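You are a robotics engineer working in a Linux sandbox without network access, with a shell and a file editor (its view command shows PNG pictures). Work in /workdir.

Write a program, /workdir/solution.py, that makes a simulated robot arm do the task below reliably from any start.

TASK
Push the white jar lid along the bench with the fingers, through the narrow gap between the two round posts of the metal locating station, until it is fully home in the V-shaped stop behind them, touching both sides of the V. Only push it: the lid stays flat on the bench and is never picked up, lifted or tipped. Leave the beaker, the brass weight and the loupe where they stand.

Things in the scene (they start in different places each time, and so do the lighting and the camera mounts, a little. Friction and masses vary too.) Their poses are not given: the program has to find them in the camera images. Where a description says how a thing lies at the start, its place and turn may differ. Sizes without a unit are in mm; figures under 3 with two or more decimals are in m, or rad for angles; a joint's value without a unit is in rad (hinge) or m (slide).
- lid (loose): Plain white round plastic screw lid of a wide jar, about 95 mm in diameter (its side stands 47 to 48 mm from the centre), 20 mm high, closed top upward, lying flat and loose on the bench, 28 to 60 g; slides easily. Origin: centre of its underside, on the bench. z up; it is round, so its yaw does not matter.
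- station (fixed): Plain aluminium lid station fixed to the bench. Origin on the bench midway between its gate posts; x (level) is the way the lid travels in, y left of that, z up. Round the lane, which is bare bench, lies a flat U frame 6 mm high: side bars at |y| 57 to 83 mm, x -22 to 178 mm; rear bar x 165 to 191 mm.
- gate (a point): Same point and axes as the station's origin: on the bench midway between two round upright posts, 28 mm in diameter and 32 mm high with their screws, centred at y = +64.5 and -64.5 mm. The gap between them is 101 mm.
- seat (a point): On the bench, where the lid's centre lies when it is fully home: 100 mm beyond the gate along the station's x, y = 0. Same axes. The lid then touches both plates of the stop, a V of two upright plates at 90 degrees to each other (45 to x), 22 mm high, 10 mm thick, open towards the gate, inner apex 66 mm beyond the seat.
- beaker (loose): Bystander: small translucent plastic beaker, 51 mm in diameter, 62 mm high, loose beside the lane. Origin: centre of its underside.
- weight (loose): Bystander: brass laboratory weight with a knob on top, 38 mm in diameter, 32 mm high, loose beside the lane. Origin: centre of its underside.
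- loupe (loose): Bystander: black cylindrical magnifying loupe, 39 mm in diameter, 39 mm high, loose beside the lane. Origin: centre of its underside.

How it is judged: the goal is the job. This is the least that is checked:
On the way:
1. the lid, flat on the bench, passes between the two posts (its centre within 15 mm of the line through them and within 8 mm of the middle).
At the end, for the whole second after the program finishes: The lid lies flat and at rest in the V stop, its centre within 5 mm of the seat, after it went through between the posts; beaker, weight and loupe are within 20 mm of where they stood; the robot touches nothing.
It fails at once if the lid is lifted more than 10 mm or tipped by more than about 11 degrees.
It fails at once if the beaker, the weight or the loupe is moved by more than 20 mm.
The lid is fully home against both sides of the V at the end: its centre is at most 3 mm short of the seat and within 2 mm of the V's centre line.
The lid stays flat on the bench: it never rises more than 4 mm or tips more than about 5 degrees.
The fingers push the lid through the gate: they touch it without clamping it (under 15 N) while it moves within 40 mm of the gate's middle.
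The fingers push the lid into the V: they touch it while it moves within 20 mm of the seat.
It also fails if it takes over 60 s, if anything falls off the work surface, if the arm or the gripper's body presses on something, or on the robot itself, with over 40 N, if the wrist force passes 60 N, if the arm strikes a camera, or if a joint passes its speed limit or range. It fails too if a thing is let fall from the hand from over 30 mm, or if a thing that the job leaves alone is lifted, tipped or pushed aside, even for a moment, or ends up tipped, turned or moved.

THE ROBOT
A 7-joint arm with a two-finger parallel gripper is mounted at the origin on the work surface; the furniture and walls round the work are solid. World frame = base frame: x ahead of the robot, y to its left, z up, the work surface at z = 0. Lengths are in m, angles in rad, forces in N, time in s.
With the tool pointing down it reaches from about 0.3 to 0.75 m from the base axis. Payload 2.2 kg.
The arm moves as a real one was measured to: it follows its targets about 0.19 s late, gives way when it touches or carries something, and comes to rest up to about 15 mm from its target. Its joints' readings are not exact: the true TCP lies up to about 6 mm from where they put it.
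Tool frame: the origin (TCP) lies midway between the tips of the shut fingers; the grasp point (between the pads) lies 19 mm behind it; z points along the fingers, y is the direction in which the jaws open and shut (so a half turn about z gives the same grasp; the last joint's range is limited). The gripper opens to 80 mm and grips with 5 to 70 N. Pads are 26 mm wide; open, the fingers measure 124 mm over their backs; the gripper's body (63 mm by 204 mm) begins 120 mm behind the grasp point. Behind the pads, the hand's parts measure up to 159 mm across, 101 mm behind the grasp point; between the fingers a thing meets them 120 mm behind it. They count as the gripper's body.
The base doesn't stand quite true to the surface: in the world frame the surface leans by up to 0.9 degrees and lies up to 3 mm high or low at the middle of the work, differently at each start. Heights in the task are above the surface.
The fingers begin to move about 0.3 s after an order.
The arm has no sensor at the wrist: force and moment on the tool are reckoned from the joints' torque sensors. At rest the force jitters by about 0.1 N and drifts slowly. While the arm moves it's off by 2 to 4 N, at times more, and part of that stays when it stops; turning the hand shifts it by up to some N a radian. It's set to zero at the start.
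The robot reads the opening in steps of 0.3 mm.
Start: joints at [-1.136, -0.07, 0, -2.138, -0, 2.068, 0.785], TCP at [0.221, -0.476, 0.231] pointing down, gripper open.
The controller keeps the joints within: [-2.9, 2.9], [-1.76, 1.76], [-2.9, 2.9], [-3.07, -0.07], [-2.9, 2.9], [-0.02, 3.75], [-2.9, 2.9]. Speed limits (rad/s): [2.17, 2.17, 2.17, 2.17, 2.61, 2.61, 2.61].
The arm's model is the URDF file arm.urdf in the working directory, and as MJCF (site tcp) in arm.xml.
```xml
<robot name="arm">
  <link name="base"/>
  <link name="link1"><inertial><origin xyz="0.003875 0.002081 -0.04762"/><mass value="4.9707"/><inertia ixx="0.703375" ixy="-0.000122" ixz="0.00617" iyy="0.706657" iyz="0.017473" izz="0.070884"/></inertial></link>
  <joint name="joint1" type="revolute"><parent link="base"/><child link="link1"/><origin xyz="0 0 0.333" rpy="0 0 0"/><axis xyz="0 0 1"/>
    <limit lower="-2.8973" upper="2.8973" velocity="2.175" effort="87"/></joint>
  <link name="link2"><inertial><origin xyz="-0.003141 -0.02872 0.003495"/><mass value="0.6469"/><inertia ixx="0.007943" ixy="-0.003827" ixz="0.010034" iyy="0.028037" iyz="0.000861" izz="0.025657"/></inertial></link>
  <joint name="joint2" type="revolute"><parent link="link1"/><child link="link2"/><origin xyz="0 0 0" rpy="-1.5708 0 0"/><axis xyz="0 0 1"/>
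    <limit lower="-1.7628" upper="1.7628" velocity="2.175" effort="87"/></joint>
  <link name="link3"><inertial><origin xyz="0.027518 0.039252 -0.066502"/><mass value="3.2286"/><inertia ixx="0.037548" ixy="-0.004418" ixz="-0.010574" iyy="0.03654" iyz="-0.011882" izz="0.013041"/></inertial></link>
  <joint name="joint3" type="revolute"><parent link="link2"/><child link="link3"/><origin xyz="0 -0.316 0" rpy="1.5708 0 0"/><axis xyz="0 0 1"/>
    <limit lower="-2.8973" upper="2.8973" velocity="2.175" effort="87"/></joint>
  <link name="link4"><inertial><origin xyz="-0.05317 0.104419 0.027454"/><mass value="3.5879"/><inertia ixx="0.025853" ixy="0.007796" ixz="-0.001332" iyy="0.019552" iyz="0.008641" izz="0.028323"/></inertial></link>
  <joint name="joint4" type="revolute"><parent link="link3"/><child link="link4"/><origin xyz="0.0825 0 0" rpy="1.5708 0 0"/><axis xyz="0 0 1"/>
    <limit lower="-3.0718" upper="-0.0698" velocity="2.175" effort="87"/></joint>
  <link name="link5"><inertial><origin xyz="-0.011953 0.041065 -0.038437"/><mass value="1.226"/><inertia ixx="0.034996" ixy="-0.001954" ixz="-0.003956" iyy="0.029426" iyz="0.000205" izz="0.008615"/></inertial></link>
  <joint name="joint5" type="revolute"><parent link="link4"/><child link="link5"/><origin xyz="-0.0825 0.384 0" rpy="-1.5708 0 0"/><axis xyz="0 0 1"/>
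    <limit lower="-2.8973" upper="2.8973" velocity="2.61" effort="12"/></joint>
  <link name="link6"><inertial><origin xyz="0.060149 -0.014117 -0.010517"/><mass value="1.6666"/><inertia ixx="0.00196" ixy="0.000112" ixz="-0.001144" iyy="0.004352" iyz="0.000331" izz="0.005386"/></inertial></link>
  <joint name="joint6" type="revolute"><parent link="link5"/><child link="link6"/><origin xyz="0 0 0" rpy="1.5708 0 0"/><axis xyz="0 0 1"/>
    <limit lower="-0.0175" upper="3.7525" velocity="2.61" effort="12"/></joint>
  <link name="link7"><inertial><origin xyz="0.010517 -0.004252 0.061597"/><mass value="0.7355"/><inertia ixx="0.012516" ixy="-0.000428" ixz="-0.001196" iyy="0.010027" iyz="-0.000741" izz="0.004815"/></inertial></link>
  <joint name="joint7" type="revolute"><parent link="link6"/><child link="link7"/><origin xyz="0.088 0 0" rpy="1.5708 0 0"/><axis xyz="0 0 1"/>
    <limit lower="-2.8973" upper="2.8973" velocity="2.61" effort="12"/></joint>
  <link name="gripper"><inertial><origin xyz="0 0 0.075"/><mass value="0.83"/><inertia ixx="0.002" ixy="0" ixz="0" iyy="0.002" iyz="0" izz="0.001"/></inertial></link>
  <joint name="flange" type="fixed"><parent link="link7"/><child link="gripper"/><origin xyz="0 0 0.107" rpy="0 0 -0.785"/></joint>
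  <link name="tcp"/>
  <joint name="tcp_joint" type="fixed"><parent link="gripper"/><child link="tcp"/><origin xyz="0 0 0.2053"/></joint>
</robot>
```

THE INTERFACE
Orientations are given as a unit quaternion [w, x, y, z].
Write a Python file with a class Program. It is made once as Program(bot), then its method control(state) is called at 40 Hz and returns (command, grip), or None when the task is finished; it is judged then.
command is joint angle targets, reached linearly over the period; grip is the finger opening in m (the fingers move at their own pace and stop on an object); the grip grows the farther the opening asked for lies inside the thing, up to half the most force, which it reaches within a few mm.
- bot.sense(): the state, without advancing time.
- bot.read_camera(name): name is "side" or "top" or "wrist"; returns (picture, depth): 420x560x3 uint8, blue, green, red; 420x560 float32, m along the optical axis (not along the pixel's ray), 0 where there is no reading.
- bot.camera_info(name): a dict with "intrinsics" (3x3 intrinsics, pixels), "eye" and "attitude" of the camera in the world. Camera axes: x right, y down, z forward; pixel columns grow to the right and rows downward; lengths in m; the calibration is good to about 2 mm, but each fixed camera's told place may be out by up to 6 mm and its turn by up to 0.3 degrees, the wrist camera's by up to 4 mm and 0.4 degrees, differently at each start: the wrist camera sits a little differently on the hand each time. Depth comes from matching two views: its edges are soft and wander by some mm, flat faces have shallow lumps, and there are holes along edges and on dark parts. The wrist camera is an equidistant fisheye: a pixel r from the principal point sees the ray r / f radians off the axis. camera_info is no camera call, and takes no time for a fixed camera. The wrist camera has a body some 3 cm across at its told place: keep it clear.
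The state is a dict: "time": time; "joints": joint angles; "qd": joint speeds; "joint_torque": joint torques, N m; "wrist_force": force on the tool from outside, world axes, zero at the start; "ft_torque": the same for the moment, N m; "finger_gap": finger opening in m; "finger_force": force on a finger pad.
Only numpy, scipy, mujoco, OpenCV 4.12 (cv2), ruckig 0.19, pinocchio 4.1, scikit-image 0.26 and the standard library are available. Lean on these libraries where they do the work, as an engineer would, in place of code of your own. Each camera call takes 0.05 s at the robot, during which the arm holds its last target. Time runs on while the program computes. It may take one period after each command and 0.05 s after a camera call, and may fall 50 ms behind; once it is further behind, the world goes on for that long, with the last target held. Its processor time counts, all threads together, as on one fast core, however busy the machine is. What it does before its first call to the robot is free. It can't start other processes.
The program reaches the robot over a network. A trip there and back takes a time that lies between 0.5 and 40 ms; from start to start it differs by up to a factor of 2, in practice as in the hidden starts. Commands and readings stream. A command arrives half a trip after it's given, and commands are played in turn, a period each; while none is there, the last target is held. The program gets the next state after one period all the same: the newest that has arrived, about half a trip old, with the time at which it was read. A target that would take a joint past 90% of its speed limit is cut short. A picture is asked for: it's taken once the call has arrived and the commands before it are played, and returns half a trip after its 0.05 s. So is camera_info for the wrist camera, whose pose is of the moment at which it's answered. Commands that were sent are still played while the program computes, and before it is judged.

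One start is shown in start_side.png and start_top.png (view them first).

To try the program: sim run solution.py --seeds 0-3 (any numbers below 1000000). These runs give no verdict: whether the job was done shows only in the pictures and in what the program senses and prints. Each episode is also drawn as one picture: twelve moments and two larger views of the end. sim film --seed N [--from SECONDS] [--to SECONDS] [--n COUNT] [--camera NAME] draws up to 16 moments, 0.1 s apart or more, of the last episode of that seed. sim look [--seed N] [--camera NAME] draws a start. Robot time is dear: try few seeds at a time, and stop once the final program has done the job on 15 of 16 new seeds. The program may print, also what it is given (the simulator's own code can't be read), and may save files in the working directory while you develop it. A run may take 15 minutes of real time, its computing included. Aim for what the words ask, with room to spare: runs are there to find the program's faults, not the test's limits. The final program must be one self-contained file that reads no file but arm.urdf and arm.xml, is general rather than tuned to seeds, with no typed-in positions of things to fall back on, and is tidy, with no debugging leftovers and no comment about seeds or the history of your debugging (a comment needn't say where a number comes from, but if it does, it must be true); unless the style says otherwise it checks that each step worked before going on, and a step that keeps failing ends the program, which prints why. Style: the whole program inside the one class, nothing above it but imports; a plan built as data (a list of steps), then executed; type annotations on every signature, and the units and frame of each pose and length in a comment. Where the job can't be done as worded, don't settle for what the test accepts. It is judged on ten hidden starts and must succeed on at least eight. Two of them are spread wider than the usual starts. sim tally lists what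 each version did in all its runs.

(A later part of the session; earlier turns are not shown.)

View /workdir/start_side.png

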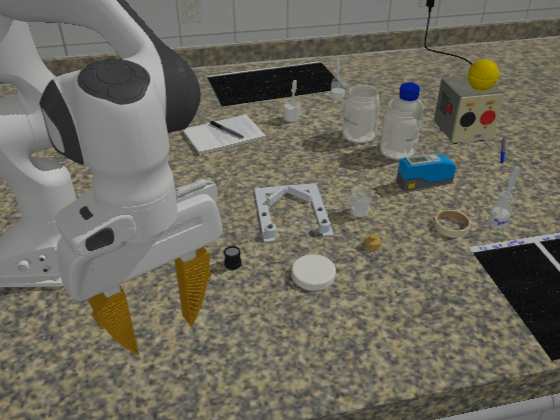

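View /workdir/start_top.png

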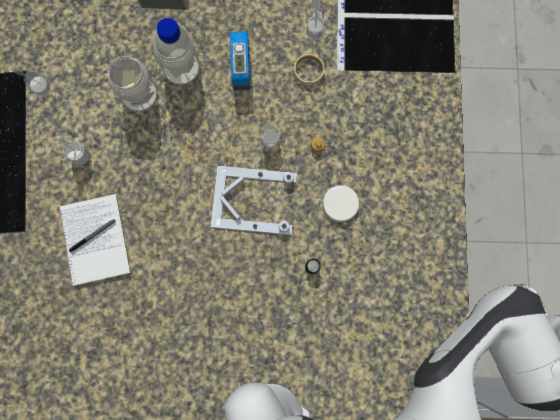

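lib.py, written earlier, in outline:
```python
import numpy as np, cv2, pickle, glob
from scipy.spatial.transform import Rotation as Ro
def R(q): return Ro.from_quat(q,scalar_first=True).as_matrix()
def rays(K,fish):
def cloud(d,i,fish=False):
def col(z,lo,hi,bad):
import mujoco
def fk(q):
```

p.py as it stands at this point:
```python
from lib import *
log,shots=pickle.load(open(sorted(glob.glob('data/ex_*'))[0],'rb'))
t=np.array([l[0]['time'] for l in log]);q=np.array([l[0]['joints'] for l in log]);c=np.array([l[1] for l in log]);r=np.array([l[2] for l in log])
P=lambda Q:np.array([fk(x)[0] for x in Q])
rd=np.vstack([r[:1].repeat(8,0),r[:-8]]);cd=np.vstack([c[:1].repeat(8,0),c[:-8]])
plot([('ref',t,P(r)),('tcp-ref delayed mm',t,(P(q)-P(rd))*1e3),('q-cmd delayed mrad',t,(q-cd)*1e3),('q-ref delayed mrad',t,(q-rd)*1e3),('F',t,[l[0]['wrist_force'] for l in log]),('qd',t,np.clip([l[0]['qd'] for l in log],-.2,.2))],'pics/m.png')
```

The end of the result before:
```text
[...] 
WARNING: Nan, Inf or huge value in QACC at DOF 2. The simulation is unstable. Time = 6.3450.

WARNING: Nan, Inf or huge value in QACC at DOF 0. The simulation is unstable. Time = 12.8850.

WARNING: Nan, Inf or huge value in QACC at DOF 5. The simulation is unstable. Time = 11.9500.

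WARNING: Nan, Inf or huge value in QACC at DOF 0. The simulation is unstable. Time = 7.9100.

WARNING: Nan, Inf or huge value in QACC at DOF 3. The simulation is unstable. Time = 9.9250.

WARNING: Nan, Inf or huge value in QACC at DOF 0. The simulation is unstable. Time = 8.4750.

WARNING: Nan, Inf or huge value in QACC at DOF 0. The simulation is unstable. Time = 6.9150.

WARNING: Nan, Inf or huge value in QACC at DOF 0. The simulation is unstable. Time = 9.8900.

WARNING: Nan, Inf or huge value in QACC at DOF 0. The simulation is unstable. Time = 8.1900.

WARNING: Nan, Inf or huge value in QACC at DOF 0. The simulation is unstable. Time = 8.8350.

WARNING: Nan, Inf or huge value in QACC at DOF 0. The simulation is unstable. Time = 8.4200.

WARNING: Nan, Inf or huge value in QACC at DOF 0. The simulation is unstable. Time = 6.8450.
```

```bash
cd /workdir; rm -f MUJOCO_LOG.TXT; cat > solution.py <<'E'
from collections import deque
from collections.abc import Callable, Iterator
from typing import Any, NamedTuple

import cv2
import mujoco
import numpy as np
from scipy.interpolate import make_interp_spline
from scipy.optimize import least_squares
from scipy.spatial import KDTree
from scipy.spatial.transform import Rotation
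from skimage import measure


class Program:
    """Pushes the lid through the station's gate and home into its V stop.

    The half-open fingers form a cradle that keeps the round lid centred ahead of the hand.
    The top camera finds lid and station roughly. After each short push the wrist camera
    measures both in the same depth picture, so that calibration errors cancel.

    Lengths are in m, angles in rad, forces in N, times in s. Frames:
      world    the robot's base frame.
      station  origin on the bench between the posts, x along the lane, y to its left.
      hand     origin under the TCP, x level along the tool's x (the push), y to its left.
    A "frame" is [x, y, yaw] in the world. A "pose" is the TCP's [x, y, z, yaw] in the world,
    with the tool pointing down. A "height" is measured from the bench.
    """

    class Step(NamedTuple):
        """One entry of the plan: `act(*args)` yields joint targets, `check(*args)` judges it."""

        name: str
        act: Callable[..., Iterator[np.ndarray]]
        check: Callable[..., None]
        args: tuple[float, ...] = ()

    class View(NamedTuple):
        """What the wrist camera saw."""

        eye: np.ndarray  # camera position, m, world
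        axes: np.ndarray  # camera axes as columns, world
        points: np.ndarray  # position per pixel, m, world; NaN without a reading
        height: np.ndarray  # height per pixel, m; NaN without a reading

    class Fault(Exception):
        """A step did not work; the message says why."""

    # The lid and the station: m, station frame.
    LID_RADIUS, LID_HEIGHT = 0.0475, 0.020
    POST_Y, POST_RADIUS, POST_HEIGHT = 0.0645, 0.014, 0.028  # height without the screw
    BAR_HEIGHT, BAR_HALF_WIDTH = 0.006, 0.013
    SIDE_BAR_Y, SIDE_BAR_START_X, REAR_BAR_X = 0.070, -0.022, 0.178  # y and rear x: centre lines
    APEX_X, PLATE_THICKNESS, PLATE_HEIGHT, PLATE_LENGTH = 0.166, 0.010, 0.022, 0.070
    SEAT_X = 0.100

    # The hand: m, hand frame.
    FINGER_GAP = 0.044
    FINGER_RADIUS = 0.020  # of a circle that holds the lower part of one finger
    FINGER_CENTRES = np.array([[0.0, 0.030], [0.0, -0.030]])
    CRADLE = np.array([0.052, 0.0])  # nominal centre of a lid that touches both fingers
    CRADLE_TOLERANCE = 0.008
    STANDOFF = 0.018  # how far the fingers stay behind the lid when going down or up

    # Heights of the fingertips, m.
    SURVEY_HEIGHT, HOVER_HEIGHT, PUSH_HEIGHT = 0.20, 0.085, 0.009

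    # The push: m, station frame.
    LINE_UP_XS = (-0.055, -0.070, -0.045)  # where the lid may join the centre line, best first
    WANTED_CLEARANCE, LEAST_CLEARANCE = 0.015, 0.002  # from anything that stands on the bench
    OVERTRAVEL = 0.005  # how far past the seat the last push aims
    HOME_SHORT, HOME_ASIDE = 0.002, 0.001  # largest measured errors of a lid that is home

    # Rise in force on the tool, N.
    SEATED_FORCE, BLOCKED_FORCE = 5.0, 12.0

    # Joint tracking: a PID trim and a friction feed-forward, both added to the reference.
    PERIOD = 0.025  # s
    LAG_PERIODS = 9  # how late the arm's reported joints follow the reference
    KP, KI, KD = 0.5, 4.0, 0.08  # 1, 1/s, s
    FRICTION_LEAD = np.array([4, 5, 0, 6, 0, 7, 4]) * 1e-3  # rad
    TRIM_LIMIT = 0.06  # rad
    JOINT_MARGIN = 0.08  # rad
    IK_JOINTS = [0, 1, 3, 4, 5, 6]  # the third joint stays where it starts

    ATTEMPTS = 3
    DEADLINE = 50.0  # s; no attempt begins after this

    def __init__(self, bot: Any) -> None:
        self.bot = bot
        self.model = mujoco.MjModel.from_xml_path("arm.xml")
        self.data = mujoco.MjData(self.model)
        self.state = bot.sense()

        joints = np.array(self.state["joints"])  # rad
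        self.reference = deque([joints] * (self.LAG_PERIODS + 2), self.LAG_PERIODS + 2)
        self.integral = np.zeros(7)  # rad
        self.forces = deque([np.zeros(3)], 6)  # latest readings, N, world
        self.pose = self.pose_at(joints)  # reference pose

        # The wrist camera's position (m) and axes in the tool frame, and its ray per pixel.
        info = bot.camera_info("wrist")
        tcp, tool_axes = self.forward(joints)
        self.mount_eye = tool_axes.T @ (info["eye"] - tcp)
        self.mount_axes = tool_axes.T @ self.axes_of(info)
        self.wrist_intrinsics = info["intrinsics"]
        self.wrist_rays = self.fisheye_rays(np.moveaxis(np.mgrid[:420, :560], 0, -1))

        # What is known of the scene; the plan's first steps fill it in.
        self.bench = np.zeros(3)  # plane z = [x, y, 1] . bench, m, world
        self.lid = np.full(2, np.nan)  # centre, m, world
        self.lid_in_hand = np.full(2, np.nan)  # centre, m, hand frame
        self.station = np.full(3, np.nan)  # frame
        self.obstacles = np.empty((0, 2))  # points on other things, m, station frame
        self.route = np.empty((0, 3))  # frames of the lid on its way to the centre line

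        self.commands = self.execute(self.build_plan())

    def control(self, state: dict[str, Any]) -> tuple[np.ndarray, float] | None:
        self.state = state
        self.forces.append(np.array(state["wrist_force"]))
        command = next(self.commands, None)
        return None if command is None else (command, self.FINGER_GAP)

    # ---------------------------------------------------------------- the plan

    def build_plan(self) -> list[Step]:
        """A push's args: the lid's goal x and its y tolerance (m, station), and speed (m/s)."""
        step = self.Step
        return [
            step("survey the bench", self.survey, self.check_route),
            step("lower the fingers behind the lid", self.get_behind, self.check_behind),
            step("line the lid up", self.line_up, self.check_lined_up),
            step("push up to the gate", self.push, self.check_push, (-0.028, 0.003, 0.015)),
            step("push through the gate", self.push, self.check_push, (0.030, 0.005, 0.018)),
            step("push up to the V", self.push, self.check_push, (0.082, 0.003, 0.025)),
            step("push home", self.push_home, self.check_home),
            step("withdraw", self.withdraw, self.check_withdrawn),
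        ]

    def execute(self, plan: list[Step]) -> Iterator[np.ndarray]:
        for step in plan:
            if not (yield from self.attempt(step)):
                print(f"Giving up: could not {step.name}.")
                try:
                    yield from self.lift_off()
                except self.Fault as fault:
                    print(f"Could not lift the hand off: {fault}.")
                return
        short, aside = 1000 * self.seat_error()
        print(f"The lid is home: measured {short:.1f} mm short of the seat, {aside:.1f} mm aside.")

    def attempt(self, step: Step) -> Iterator[np.ndarray]:
        """Runs a step until its check passes; the generator returns whether it did."""
        for number in range(1, self.ATTEMPTS + 1):
            if self.state["time"] > self.DEADLINE:
                print("Out of time.")
                break
            try:
                yield from step.act(*step.args)
                step.check(*step.args)
                return True
            except self.Fault as fault:
                print(f"Attempt {number} to {step.name} failed: {fault}.")
        return False

    # ---------------------------------------------------------------- actions

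    def survey(self) -> Iterator[np.ndarray]:
        """Finds lid and station from the top camera, then looks at them from above the lid."""
        self.locate_roughly()
        frame = np.r_[self.lid, self.station[2]]
        yield from self.move([self.pose_behind(frame, self.CRADLE, self.SURVEY_HEIGHT)], 0.25)
        view = self.look()
        self.obstacles = self.find_obstacles(view)
        self.route = self.choose_route()

    def get_behind(self) -> Iterator[np.ndarray]:
        yield from self.lower_behind(self.route[0, 2])

    def line_up(self) -> Iterator[np.ndarray]:
        """Pushes the lid along the route, the hand turning to face the way the lid goes."""
        self.route = self.choose_route()
        if not self.lid_ahead(self.STANDOFF):
            yield from self.lower_behind(self.route[0, 2])
        poses = [self.pose_behind(frame, self.CRADLE, self.PUSH_HEIGHT) for frame in self.route]
        yield from self.move(poses, 0.028, self.BLOCKED_FORCE)
        self.look()

    def push(self, goal_x: float, tolerance: float, speed: float) -> Iterator[np.ndarray]:
        """Pushes the lid to the centre line at `goal_x` (m, station) at `speed` (m/s)."""
        yield from self.cradle_lid()
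        lid_x, lid_y = self.to_local(self.station, self.lid)
        if abs(lid_y) > tolerance:
            goal_x = max(goal_x, lid_x + 2 * abs(lid_y))  # a cradled lid can only go forwards
        yield from self.move([self.pose_for_lid_at(goal_x)], speed, self.BLOCKED_FORCE)
        self.look()

    def push_home(self) -> Iterator[np.ndarray]:
        """Creeps on until the V pushes back, then eases off and looks."""
        yield from self.cradle_lid()
        _, aside = self.seat_error()
        short_of_seat = self.to_local(self.station, self.lid)[0] < self.SEAT_X - 0.005
        # A lid that rests on one plate is steered across the centre line, towards the other.
        goal_y = 0.0 if short_of_seat else -aside
        goal = self.pose_for_lid_at(self.SEAT_X + self.OVERTRAVEL, goal_y)
        ahead = self.to_world(np.r_[0.0, 0.0, self.station[2]], np.array([1.0, 0.0]))
        free_force = self.force()
        for command in self.move([goal], 0.009, self.BLOCKED_FORCE):
            yield command
            if (free_force - self.force())[:2] @ ahead > self.SEATED_FORCE:
                break
        self.stop()
        yield from self.back_off(0.008)
        self.look()

    def withdraw(self) -> Iterator[np.ndarray]:
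        yield from self.lift_off()
        self.look()

    def lower_behind(self, yaw: float) -> Iterator[np.ndarray]:
        """Sets the fingers down clear behind the lid, facing `yaw` (rad, world)."""
        offset = self.CRADLE + [self.STANDOFF, 0.0]  # the lid's centre, m, hand frame
        yield from self.lift_off()
        hover = self.pose_behind(np.r_[self.lid, yaw], offset, self.HOVER_HEIGHT)
        yield from self.move([hover], 0.12)
        self.look()
        down = self.pose_behind(np.r_[self.lid, yaw], offset, self.PUSH_HEIGHT)
        yield from self.move([down], 0.05, self.BLOCKED_FORCE)
        self.look()

    def cradle_lid(self) -> Iterator[np.ndarray]:
        """Puts the fingers behind the lid again if it is no longer just ahead of them."""
        if not self.lid_ahead(self.STANDOFF):
            yield from self.lower_behind(self.station[2])

    def back_off(self, distance: float) -> Iterator[np.ndarray]:
        """Draws the hand straight back by `distance` (m)."""
        xy = self.to_world(self.pose[[0, 1, 3]], np.array([-distance, 0.0]))
        yield from self.move([np.r_[xy, self.pose[2:]]], 0.03)

    def lift_off(self) -> Iterator[np.ndarray]:
        """If the fingers are down, draws them away from the lid and raises them."""
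        hover_z = self.bench_z(self.pose[:2]) + self.HOVER_HEIGHT  # m, world
        if self.pose[2] < hover_z - 0.01:
            yield from self.back_off(self.STANDOFF)
            yield from self.move([np.r_[self.pose[:2], hover_z, self.pose[3]]], 0.08)

    # ---------------------------------------------------------------- checks

    def require(self, condition: bool, reason: str) -> None:
        if not condition:
            raise self.Fault(reason)

    def check_route(self) -> None:
        room = self.clearance(self.route)
        self.require(room > self.LEAST_CLEARANCE, f"the way to the gate is blocked ({room:.3f} m)")

    def check_behind(self) -> None:
        pose = self.pose_at(self.state["joints"])
        height = pose[2] - self.bench_z(pose[:2])
        self.require(abs(height - self.PUSH_HEIGHT) < 0.005, f"the fingers are {height:.3f} m up")
        self.require(self.lid_ahead(self.STANDOFF), "the lid is not just ahead of the fingers")

    def check_lined_up(self) -> None:
        self.check_push(min(self.LINE_UP_XS), 0.008, 0.0)

    def check_push(self, goal_x: float, tolerance: float, _speed: float) -> None:
        """The lid must have reached `goal_x` with |y| under `tolerance` (m, station)."""
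        x, y = self.to_local(self.station, self.lid)
        self.require(self.lid_ahead(0.0), "the lid has left the fingers")
        self.require(x > goal_x - 0.006, f"the lid stopped {goal_x - x:.4f} m short")
        self.require(abs(y) < tolerance, f"the lid is {y:.4f} m off the centre line")

    def check_home(self) -> None:
        short, aside = self.seat_error()
        self.require(
            abs(short) < self.HOME_SHORT and abs(aside) < self.HOME_ASIDE,
            f"the lid is {short:.4f} m short of the seat and {aside:.4f} m aside",
        )

    def check_withdrawn(self) -> None:
        pose = self.pose_at(self.state["joints"])
        height = pose[2] - self.bench_z(pose[:2])
        self.require(height > self.HOVER_HEIGHT - 0.015, f"the fingers are only {height:.3f} m up")
        self.check_home()

    def lid_ahead(self, slack: float) -> bool:
        """Whether the lid was last seen in the cradle, or at most `slack` (m) ahead of it."""
        ahead, aside = self.lid_in_hand - self.CRADLE
        tolerance = self.CRADLE_TOLERANCE
        return bool(-tolerance < ahead < slack + tolerance and abs(aside) < tolerance)

    def seat_error(self) -> np.ndarray:
        """How far the lid is short of the seat and left of the centre line, m, station frame."""
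        x, y = self.to_local(self.station, self.lid)
        return np.array([self.SEAT_X - x, y])

    # ---------------------------------------------------------------- routes

    def choose_route(self) -> np.ndarray:
        """The first route with the wanted clearance, or else the roomiest."""
        routes = [self.route_to(x) for x in self.LINE_UP_XS]
        room = [min(self.clearance(route), self.WANTED_CLEARANCE) for route in routes]
        return routes[int(np.argmax(room))]

    def route_to(self, goal_x: float) -> np.ndarray:
        """Frames on a parabola from the lid to the centre line at `goal_x` (m, station)."""
        start = self.to_local(self.station, self.lid)
        run = max(goal_x - start[0], 0.015)
        goal = np.array([start[0] + run, 0.0])
        bend = goal - [0.3 * run, 0.0]
        t = np.linspace(0.0, 1.0, 25)[:, None]
        points = (1 - t) ** 2 * start + 2 * t * (1 - t) * bend + t**2 * goal
        tangents = (1 - t) * (bend - start) + t * (goal - bend)
        yaws = self.station[2] + np.arctan2(tangents[:, 1], tangents[:, 0])
        return np.c_[self.to_world(self.station, points), yaws]

    def clearance(self, route: np.ndarray) -> float:
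        """The least room (m) between the obstacles and the lid or a finger along a route."""
        if len(self.obstacles) == 0:
            return np.inf
        tree = KDTree(self.to_world(self.station, self.obstacles))
        fingers = self.FINGER_CENTRES - self.CRADLE  # m, in a frame of the route
        swept = [self.to_world(frame, fingers) for frame in route]
        swept.append(self.to_world(route[0], fingers - [self.STANDOFF, 0.0]))
        lid_room = tree.query(route[:, :2])[0].min() - self.LID_RADIUS
        finger_room = tree.query(np.vstack(swept))[0].min() - self.FINGER_RADIUS
        return float(min(lid_room, finger_room))

    def pose_behind(self, frame: np.ndarray, offset: np.ndarray, height: float) -> np.ndarray:
        """The pose, `height` (m) up, that has the origin of `frame` at `offset` (m, hand)."""
        xy = self.to_world(frame, -offset)
        return np.r_[xy, self.bench_z(xy) + height, frame[2]]

    def pose_for_lid_at(self, x: float, y: float = 0.0) -> np.ndarray:
        """The pushing pose that brings the cradled lid to (x, y), m, station frame."""
        frame = np.r_[self.to_world(self.station, np.array([x, y])), self.station[2]]
        return self.pose_behind(frame, self.cradle, self.PUSH_HEIGHT)

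    # ---------------------------------------------------------------- motion

    def move(
        self, poses: list[np.ndarray], speed: float, force_limit: float = np.inf
    ) -> Iterator[np.ndarray]:
        """Follows `poses` at `speed` (m/s) and settles; a force of `force_limit` (N) stops it."""
        path = np.vstack([self.pose, *poses])
        legs = np.linalg.norm(np.diff(path, axis=0) * [1, 1, 1, 0.1], axis=1)  # 1 rad as 0.1 m
        along = np.r_[0.0, np.cumsum(legs + 1e-9)]
        curve = make_interp_spline(along, path, k=1)
        ramp = np.hanning(int((0.4 + 2.5 * speed) / self.PERIOD))
        pace = np.convolve(np.ones(int(along[-1] / speed / self.PERIOD) + 1), ramp)
        pace = np.r_[pace, np.zeros(2 * self.LAG_PERIODS)]
        free_force = self.force()
        for pose in curve(np.cumsum(pace) / pace.sum() * along[-1]):
            if np.linalg.norm(self.force() - free_force) > force_limit:
                self.stop()
                yield from self.lift_off()
                self.look()
                raise self.Fault("the fingers met resistance")
            self.pose = pose
            yield self.track(self.inverse(pose))

    def track(self, joints: np.ndarray) -> np.ndarray:
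        """The command that makes the lagging, sticking arm follow `joints` (rad)."""
        self.reference.append(joints)
        error = self.reference[1] - self.state["joints"]
        speed_error = (self.reference[1] - self.reference[0]) / self.PERIOD - self.state["qd"]
        direction = np.tanh((joints - self.reference[-2]) / self.PERIOD / 0.01)
        limit = self.TRIM_LIMIT
        self.integral = np.clip(self.integral + self.KI * self.PERIOD * error, -limit, limit)
        trim = self.KP * error + self.integral + self.KD * speed_error
        return joints + np.clip(trim, -limit, limit) + self.FRICTION_LEAD * direction

    def stop(self) -> None:
        """Moves the reference to where the arm is and drops the trim that presses it on."""
        joints = np.array(self.state["joints"])
        self.reference.extend([joints] * self.reference.maxlen)
        self.integral = np.zeros(7)
        self.pose = self.pose_at(joints, self.pose[3])

    def force(self) -> np.ndarray:
        """The smoothed force on the tool, N, world."""
        return np.mean(self.forces, axis=0)

    def forward(self, joints: np.ndarray) -> tuple[np.ndarray, np.ndarray]:
        """The TCP's position (m) and the tool's axes as columns, world."""
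        self.data.qpos[:] = joints
        mujoco.mj_kinematics(self.model, self.data)
        site = self.data.site("tcp")
        return site.xpos.copy(), site.xmat.reshape(3, 3).copy()

    def pose_at(self, joints: np.ndarray) -> np.ndarray:
        """The pose at `joints` (rad)."""
        tcp, axes = self.forward(joints)
        return np.r_[tcp, self.reachable_yaw(np.arctan2(axes[1, 0], axes[0, 0]), tcp)]

    def reachable_yaw(self, yaw: float, place: np.ndarray) -> float:
        """`yaw` (rad) shifted by whole turns to suit the last joint over `place` (m, world)."""
        middle = np.arctan2(place[1], place[0]) + np.pi / 4
        return middle + (yaw - middle + np.pi) % (2 * np.pi) - np.pi

    def inverse(self, pose: np.ndarray) -> np.ndarray:
        """The joints (rad) for `pose`, by Newton steps from the latest reference."""
        goal_axes = Rotation.from_euler("xz", [np.pi, pose[3]]).as_matrix()
        low, high = self.model.jnt_range.T
        joints = self.reference[-1].copy()
        jacobian = np.zeros((6, 7))
        for _ in range(10):
            tcp, axes = self.forward(joints)
            error = np.r_[pose[:3] - tcp, Rotation.from_matrix(goal_axes @ axes.T).as_rotvec()]
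            if np.abs(error).max() < 1e-5:
                return joints
            mujoco.mj_comPos(self.model, self.data)
            site = self.model.site("tcp").id
            mujoco.mj_jacSite(self.model, self.data, jacobian[:3], jacobian[3:], site)
            joints[self.IK_JOINTS] += np.linalg.lstsq(jacobian[:, self.IK_JOINTS], error)[0]
            joints = np.clip(joints, low + self.JOINT_MARGIN, high - self.JOINT_MARGIN)
        self.stop()
        raise self.Fault(f"the pose {np.round(pose, 3)} is out of reach")

    # ---------------------------------------------------------------- the top camera

    def locate_roughly(self) -> None:
        """Finds lid and station by matching their brightness and relief in a plan of the bench."""
        cell = 0.003  # m
        centre, reach = np.array([0.5, 0.0]), 0.54  # the plan's middle and half size, m, world
        ticks = np.arange(-reach, reach, cell)
        grid = np.dstack(np.meshgrid(ticks, ticks))  # m, from the plan's middle
        plan = self.plan_view(centre + grid)

        ticks = np.arange(-22, 23) * cell
        patch = np.dstack(np.meshgrid(ticks, ticks))  # m, from the lid's centre
        disc = np.float32(self.lid_distance(patch) < 0)
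        score, corner = self.match(plan, disc, disc)
        self.require(score > 0.5, f"the top camera sees no lid (best match {score:.2f})")
        self.lid = centre + grid[corner] - patch[0, 0]

        patch = np.dstack(np.meshgrid(np.arange(-13, 70), np.arange(-33, 34))) * cell  # m, station
        relief = np.max([top * (shape(patch) < 0) for shape, top in self.station_parts()], axis=0)
        best = 0.0
        for yaw in np.radians(np.arange(0, 360, 3)):
            frame = np.r_[centre, yaw]
            cells = np.float32((self.to_world(np.r_[0.0, 0.0, yaw], grid) + reach) / cell)
            turned = cv2.remap(plan, cells, None, cv2.INTER_LINEAR, None, cv2.BORDER_REFLECT)
            score, corner = self.match(turned, np.float32(relief > 0), np.float32(relief))
            if score > best:
                best, origin = score, self.to_world(frame, grid[corner] - patch[0, 0])
                self.station = np.r_[origin, self.reachable_yaw(yaw, origin)]
        self.require(best > 0.35, f"the top camera sees no station (best match {best:.2f})")

    def plan_view(self, places: np.ndarray) -> np.ndarray:
        """Blue brightness and height (m) seen by the top camera at `places` (m, world xy)."""
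        picture, depth = self.bot.read_camera("top")
        info = self.bot.camera_info("top")
        intrinsics, axes = info["intrinsics"], self.axes_of(info)
        rows, columns = np.indices(depth.shape)
        rays = np.dstack([columns, rows, np.ones(depth.shape)]) @ np.linalg.inv(intrinsics).T
        points = (rays * np.where(depth > 0, depth, np.nan)[..., None]) @ axes.T + info["eye"]
        self.fit_bench(points, 0.005)
        height = points[..., 2] - self.bench_z(points[..., :2])

        # The bench is yellowish, so pale things stand out best in blue. Tall things are blanked.
        low = np.abs(height) < 0.045
        blue = np.where(low, picture[..., 0], np.median(picture[low, 0]))
        layers = np.float32(np.dstack([blue, np.where(low, height, 0.0)]))
        spots = np.dstack([places, self.bench_z(places) + self.LID_HEIGHT / 2])
        pixels = (spots - info["eye"]) @ axes @ intrinsics.T
        pixels = np.float32(pixels[..., :2] / pixels[..., 2:])
        return cv2.remap(layers, pixels, None, cv2.INTER_LINEAR, None, cv2.BORDER_REFLECT)

    def match(
        self, plan: np.ndarray, pale: np.ndarray, relief: np.ndarray
    ) -> tuple[float, tuple[int, int]]:
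        """The best mean correlation of both templates with a plan, and its corner cell."""
        scores = cv2.matchTemplate(plan[..., 0], pale, cv2.TM_CCOEFF_NORMED)
        scores += cv2.matchTemplate(plan[..., 1], relief, cv2.TM_CCOEFF_NORMED)
        _, best, _, (column, row) = cv2.minMaxLoc(scores)
        return best / 2, (row, column)

    # ---------------------------------------------------------------- the wrist camera

    def look(self) -> View:
        """Measures bench, lid and station from wrist depth, which shadows do not disturb."""
        view = self.read_wrist()
        blob = self.find_lid_blob(view)
        lid = self.fit_outline(view, [(self.lid_distance, self.LID_HEIGHT)], np.r_[blob, 0.0])
        if np.isnan(self.lid_in_hand).any():
            self.station[:2] += lid[:2] - self.lid  # how the two cameras disagree
        self.lid = lid[:2]
        self.lid_in_hand = self.to_local(self.pose_at(self.state["joints"])[[0, 1, 3]], self.lid)
        self.station = self.fit_outline(view, self.station_parts(), self.station)
        return view

    def read_wrist(self) -> View:
        """The mean of a few depth pictures, taken with the arm at rest."""
        depths = np.array([self.bot.read_camera("wrist")[1] for _ in range(3)])
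        self.state = self.bot.sense()
        readings = np.count_nonzero(depths, axis=0)
        depth = depths.sum(axis=0) / np.where(readings > 0, readings, np.nan)
        tcp, tool_axes = self.forward(self.state["joints"])
        eye, axes = tcp + tool_axes @ self.mount_eye, tool_axes @ self.mount_axes
        points = (self.wrist_rays * depth[..., None]) @ axes.T + eye
        self.fit_bench(points[:, 100:-100], 0.0015)
        return self.View(eye, axes, points, points[..., 2] - self.bench_z(points[..., :2]))

    def fisheye_rays(self, pixels: np.ndarray) -> np.ndarray:
        """Wrist camera rays of unit depth, camera frame, for (row, column) `pixels`."""
        angles = (pixels[..., ::-1] - self.wrist_intrinsics[:2, 2]) / self.wrist_intrinsics[0, 0]
        off_axis = np.linalg.norm(angles, axis=-1, keepdims=True) + 1e-9
        return np.concatenate([angles * np.tan(off_axis) / off_axis, np.ones_like(off_axis)], -1)

    def fit_bench(self, points: np.ndarray, noise: float) -> None:
        """Fits the bench's plane to a picture's `points` (m, world) with `noise` (m)."""
        points = points[::5, ::5].reshape(-1, 3)
        terms = np.c_[points[:, :2], np.ones(len(points))]
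        for band in (0.025, 0.012, 0.006, noise, noise):
            near = np.abs(points[:, 2] - terms @ self.bench) < band
            self.require(near.sum() > 300, "the camera does not see the bench")
            self.bench = np.linalg.lstsq(terms[near], points[near, 2])[0]

    def find_lid_blob(self, view: View) -> np.ndarray:
        """The centre (m, world xy) of the largest flat patch at the height of the lid's top."""
        top = np.uint8(np.abs(view.height - self.LID_HEIGHT) < 0.003)
        top = cv2.morphologyEx(top, cv2.MORPH_OPEN, np.ones((21, 21), np.uint8))
        patches = [view.points[(*p.coords.T,)][:, :2] for p in measure.regionprops(measure.label(top))]
        circles = [cv2.minEnclosingCircle(np.float32(1000 * patch)) for patch in patches]  # mm
        centres = [np.array(c) / 1000 for c, r in circles if abs(r / 1000 - self.LID_RADIUS) < 0.01]
        self.require(len(centres) > 0, "the wrist camera does not see the lid")
        return centres[int(np.argmin(np.linalg.norm(np.array(centres) - self.lid, axis=1)))]

    def edge_points(self, view: View, top: float) -> np.ndarray:
        """Rays that graze things `top` (m) high, each cut at that height and at half of it.

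        The result is (2, rays, 2): the cuts' feet on the bench, m, world xy.
        """
        height = cv2.GaussianBlur(np.float32(view.height), (3, 3), 0)
        tallest = cv2.dilate(np.nan_to_num(height, nan=1.0), np.ones((11, 11), np.uint8))
        usable = np.abs(tallest - top) < 0.002 + 0.15 * top
        contours = measure.find_contours(np.nan_to_num(height), top / 2, mask=usable)
        rays = self.fisheye_rays(np.vstack([np.empty((0, 2)), *contours])[::2]) @ view.axes.T
        normal = np.r_[-self.bench[:2], 1.0]
        eye_height = view.eye @ normal - self.bench[2]
        return np.array([
            (view.eye + rays * ((level - eye_height) / (rays @ normal))[:, None] - level * normal)
            for level in (top, top / 2)
        ])[..., :2]

    def fit_outline(
        self,
        view: View,
        parts: list[tuple[Callable[[np.ndarray], np.ndarray], float]],
        guess: np.ndarray,
    ) -> np.ndarray:
        """The frame near `guess` at which `parts` (shape, height in m) fit the depth edges."""
        edges = [self.edge_points(view, top) for _, top in parts]

        def misses(fit: np.ndarray) -> list[np.ndarray]:
            """Per part, by how much (m) each ray misses it; `fit` is a frame and a swelling."""
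            return [
                shape(self.to_local(fit, cuts)).min(axis=0) - fit[3]
                for (shape, _), cuts in zip(parts, edges)
            ]

        def residuals(fit: np.ndarray) -> np.ndarray:
            """The misses, and a weak pull to the guess that fixes whatever the edges do not."""
            return np.concatenate([*misses(fit), (fit - np.r_[guess, 0.0]) * [0.3, 0.3, 0.03, 1]])

        fit = np.r_[guess, 0.0]
        for band in (0.012, 0.005, 0.0025):
            edges = [cuts[:, np.abs(miss) < band] for cuts, miss in zip(edges, misses(fit))]
            self.require(sum(cuts.shape[1] for cuts in edges) > 60, "too little outline is seen")
            fit = least_squares(
                residuals, fit, loss="soft_l1", f_scale=band / 3, x_scale=[1, 1, 10, 1], max_nfev=15
            ).x
        return fit[:3]

    def find_obstacles(self, view: View) -> np.ndarray:
        """Points (m, station frame) on whatever stands on the bench besides lid and station."""
        standing = np.uint8((view.height > 0.010) & (view.height < 0.12))
        standing &= ~cv2.dilate(np.uint8(view.height > 0.12), np.ones((21, 21), np.uint8))
        points = view.points[cv2.erode(standing, np.ones((3, 3), np.uint8)) > 0][:, :2]
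        points = self.to_local(self.station, points[self.lid_distance(points - self.lid) > 0.008])
        return points[np.all([shape(points) > 0.008 for shape, _ in self.station_parts()], axis=0)]

    # ---------------------------------------------------------------- shapes and frames

    def station_parts(self) -> list[tuple[Callable[[np.ndarray], np.ndarray], float]]:
        """Each part's signed distance function and its height (m)."""
        return [
            (self.bar_distance, self.BAR_HEIGHT),
            (self.post_distance, self.POST_HEIGHT),
            (self.plate_distance, self.PLATE_HEIGHT),
        ]

    def lid_distance(self, points: np.ndarray) -> np.ndarray:
        """Signed distance (m) to the lid's side from `points` (m, from its centre)."""
        return np.linalg.norm(points, axis=-1) - self.LID_RADIUS

    def post_distance(self, points: np.ndarray) -> np.ndarray:
        """Signed distance (m) to the posts from `points` (m, station frame)."""
        return np.hypot(points[..., 0], np.abs(points[..., 1]) - self.POST_Y) - self.POST_RADIUS

    def bar_distance(self, points: np.ndarray) -> np.ndarray:
        """Signed distance (m) to the U frame from `points` (m, station frame)."""
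        x, y = points[..., 0], np.abs(points[..., 1])
        off_centre_line = np.abs(np.maximum(x - self.REAR_BAR_X, y - self.SIDE_BAR_Y))
        return np.maximum(off_centre_line - self.BAR_HALF_WIDTH, self.SIDE_BAR_START_X - x)

    def plate_distance(self, points: np.ndarray) -> np.ndarray:
        """Signed distance (m) to the V's plates from `points` (m, station frame)."""
        x, y = points[..., 0] - self.APEX_X, np.abs(points[..., 1])
        across, along = (x + y) / np.sqrt(2), (y - x) / np.sqrt(2)
        half = self.PLATE_THICKNESS / 2
        return np.maximum(np.abs(across - half) - half, along - self.PLATE_LENGTH)

    def bench_z(self, places: np.ndarray) -> np.ndarray:
        """The bench's z (m, world) at `places` (m, world xy)."""
        return places @ self.bench[:2] + self.bench[2]

    @staticmethod
    def axes_of(camera_info: dict[str, Any]) -> np.ndarray:
        """A camera's axes as columns, world."""
        return Rotation.from_quat(camera_info["attitude"], scalar_first=True).as_matrix()

    @staticmethod
    def to_world(frame: np.ndarray, points: np.ndarray) -> np.ndarray:
        """`points` (m, in `frame`) as world xy."""
        cos, sin = np.cos(frame[2]), np.sin(frame[2])
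        return points @ np.array([[cos, sin], [-sin, cos]]) + frame[:2]

    @staticmethod
    def to_local(frame: np.ndarray, points: np.ndarray) -> np.ndarray:
        """`points` (m, world xy) in `frame`."""
        cos, sin = np.cos(frame[2]), np.sin(frame[2])
        return (points - frame[:2]) @ np.array([[cos, -sin], [sin, cos]])
E
python - <<'E'
s=open('solution.py').read()
s=s.replace("self.pose = self.pose_at(joints, self.pose[3])","self.pose = self.pose_at(joints)")
s=s.replace("""        self.station = np.full(3, np.nan)  # frame
""","""        self.cradle = self.CRADLE  # centre of the lid when last seen cradled, m, hand frame
        self.station = np.full(3, np.nan)  # frame
""")
s=s.replace("""        yield from self.move(poses, 0.028, self.BLOCKED_FORCE)
        self.look()
""","""        yield from self.push_along(poses, 0.028)
""")
s=s.replace("""        yield from self.move([self.pose_for_lid_at(goal_x)], speed, self.BLOCKED_FORCE)
        self.look()
""","""        yield from self.push_along([self.pose_for_lid_at(goal_x)], speed)

    def push_along(self, poses: list[np.ndarray], speed: float) -> Iterator[np.ndarray]:
        \"\"\"Pushes through `poses` at `speed` (m/s), then sees where the fingers hold the lid.\"\"\"
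        yield from self.move(poses, speed, self.BLOCKED_FORCE)
        self.look()
        if self.lid_ahead(0.0):
            self.cradle = self.lid_in_hand
""")
open('solution.py','w').write(s)
E
cat > off.py <<'E'
from lib import *
import time,solution
np.set_printoptions(precision=1,suppress=True)
class Bot:
    def __init__(s,shots): s.cur={}; s.shots=shots; s.set([x for x in shots if x[0]=='top'][0]); s.set([x for x in shots if x[0]=='wrist'][0])
    def set(s,x): s.cur[x[0]]=x
    def sense(s): return s.cur['wrist'][4]
    def camera_info(s,n): return s.cur[n][3]
    def read_camera(s,n): return s.cur[n][1:3]
def draw(P,view,im):
    im=cv2.resize(im,None,fx=2,fy=2,interpolation=cv2.INTER_CUBIC)
    def pr(xy,h):
        n=np.r_[-P.bench[:2],1];X=(np.c_[xy,P.bench_z(xy)]+h*n-view.eye)@view.axes;r=np.hypot(X[:,0],X[:,1]);a=np.arctan2(r,X[:,2]);K=P.wrist_intrinsics
        return (X[:,:2]*(a/r)[:,None]*K[0,0]+K[:2,2]+.5)*2-.5
    g=np.dstack(np.meshgrid(np.arange(-.06,.2,.0003),np.arange(-.1,.1,.0003))).reshape(-1,2)
    for sh,top,fr in [(a,b,P.station) for a,b in P.station_parts()]+[(P.lid_distance,.02,np.r_[P.lid,0])]:
        for u in pr(P.to_world(fr,g[abs(sh(g))<.0001])[::3],top):
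            if 0<=u[0]<1119 and 0<=u[1]<839: im[int(u[1]+.5),int(u[0]+.5)]=(0,0,255)
    return im
if __name__=='__main__':
  ims=[]
  for f in sorted(glob.glob('data/ex_*')):
    log,shots=pickle.load(open(f,'rb'));b=Bot(shots);P=solution.Program(b)
    t=time.process_time();P.locate_roughly();print('rough',P.lid*1e3,P.station*1e3,time.process_time()-t)
    W=[x for x in shots if x[0]=='wrist']
    for k in (3,4,0,1,2,5,6,7):
        b.set(W[k]);t=time.process_time()
        v=P.read_wrist()
        try: P.lid=P.fit_outline(v,[(P.lid_distance,.02)],np.r_[P.find_lid_blob(v),0])[:2]
        except P.Fault as e: print(e)
        try: P.station=P.fit_outline(v,P.station_parts(),P.station)
        except P.Fault as e: print(e)
        print(k,P.lid*1e3,P.station*1e3,P.to_local(P.station,P.lid)*1e3,round(time.process_time()-t,2))
        if k in (4,7): ims.append(draw(P,v,W[k][1])[:520,150:1000])
  cv2.imwrite('pics/m.png',np.vstack([np.hstack(ims[:2]),np.hstack(ims[2:])]))
E
OMP_NUM_THREADS=1 python off.py
```

View /workdir/pics/m.png

```text
rough [506. -33.] [ 489.9  134.7 1623.2] 0.8262398329999999
too little outline is seen
3 [508.4 -30. ] [ 489.9  134.7 1623.2] [-165.4   -9.8] 0.04
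the wrist camera does not see the lid
too little outline is seen
4 [508.4 -30. ] [ 489.9  134.7 1623.2] [-165.4   -9.8] 0.02
the wrist camera does not see the lid
0 [508.4 -30. ] [ 494.2  136.3 1629.8] [-166.9   -4.3] 0.03
the wrist camera does not see the lid
1 [508.4 -30. ] [ 494.4  136.3 1635.2] [-166.9   -3.3] 0.02
too little outline is seen
2 [508.4 -30. ] [ 494.7  135.5 1631.9] [-166.    -3.6] 0.02
the wrist camera does not see the lid
5 [508.4 -30. ] [ 493.7  136.9 1633.5] [-167.6   -4.2] 0.02
too little outline is seen
6 [508.4 -30. ] [ 494.2  137.7 1630.2] [-168.3   -4.2] 0.03
the wrist camera does not see the lid
7 [508.4 -30. ] [ 495.5  138.6 1633.8] [-169.2   -2.3] 0.02
rough [ 557. -123.] [ 610.7    7.6 1309. ] 0.797637895
too little outline is seen
3 [ 555.4 -130.4] [ 610.7    7.6 1309. ] [-147.6   17.7] 0.03
too little outline is seen
4 [ 555.2 -130.3] [ 610.7    7.6 1309. ] [-147.6   18. ] 0.05
the wrist camera does not see the lid
0 [ 555.2 -130.3] [ 613.     0.3 1338.3] [-140.5   26.1] 0.02
the wrist camera does not see the lid
1 [ 555.2 -130.3] [ 612.8    0.7 1332.3] [-141.   25.] 0.02
the wrist camera does not see the lid
2 [ 555.2 -130.3] [ 613.     0.9 1336.4] [-141.1   25.7] 0.02
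5 [ 557.  -128.9] [ 611.9    1.1 1334. ] [-139.2   22.9] 0.03
too little outline is seen
6 [ 557.  -128.9] [ 612.1    1.3 1332.2] [-139.5   22.8] 0.03
the wrist camera does not see the lid
7 [ 557.  -128.9] [ 613.1    2.1 1333.1] [-140.5   23.7] 0.02
```

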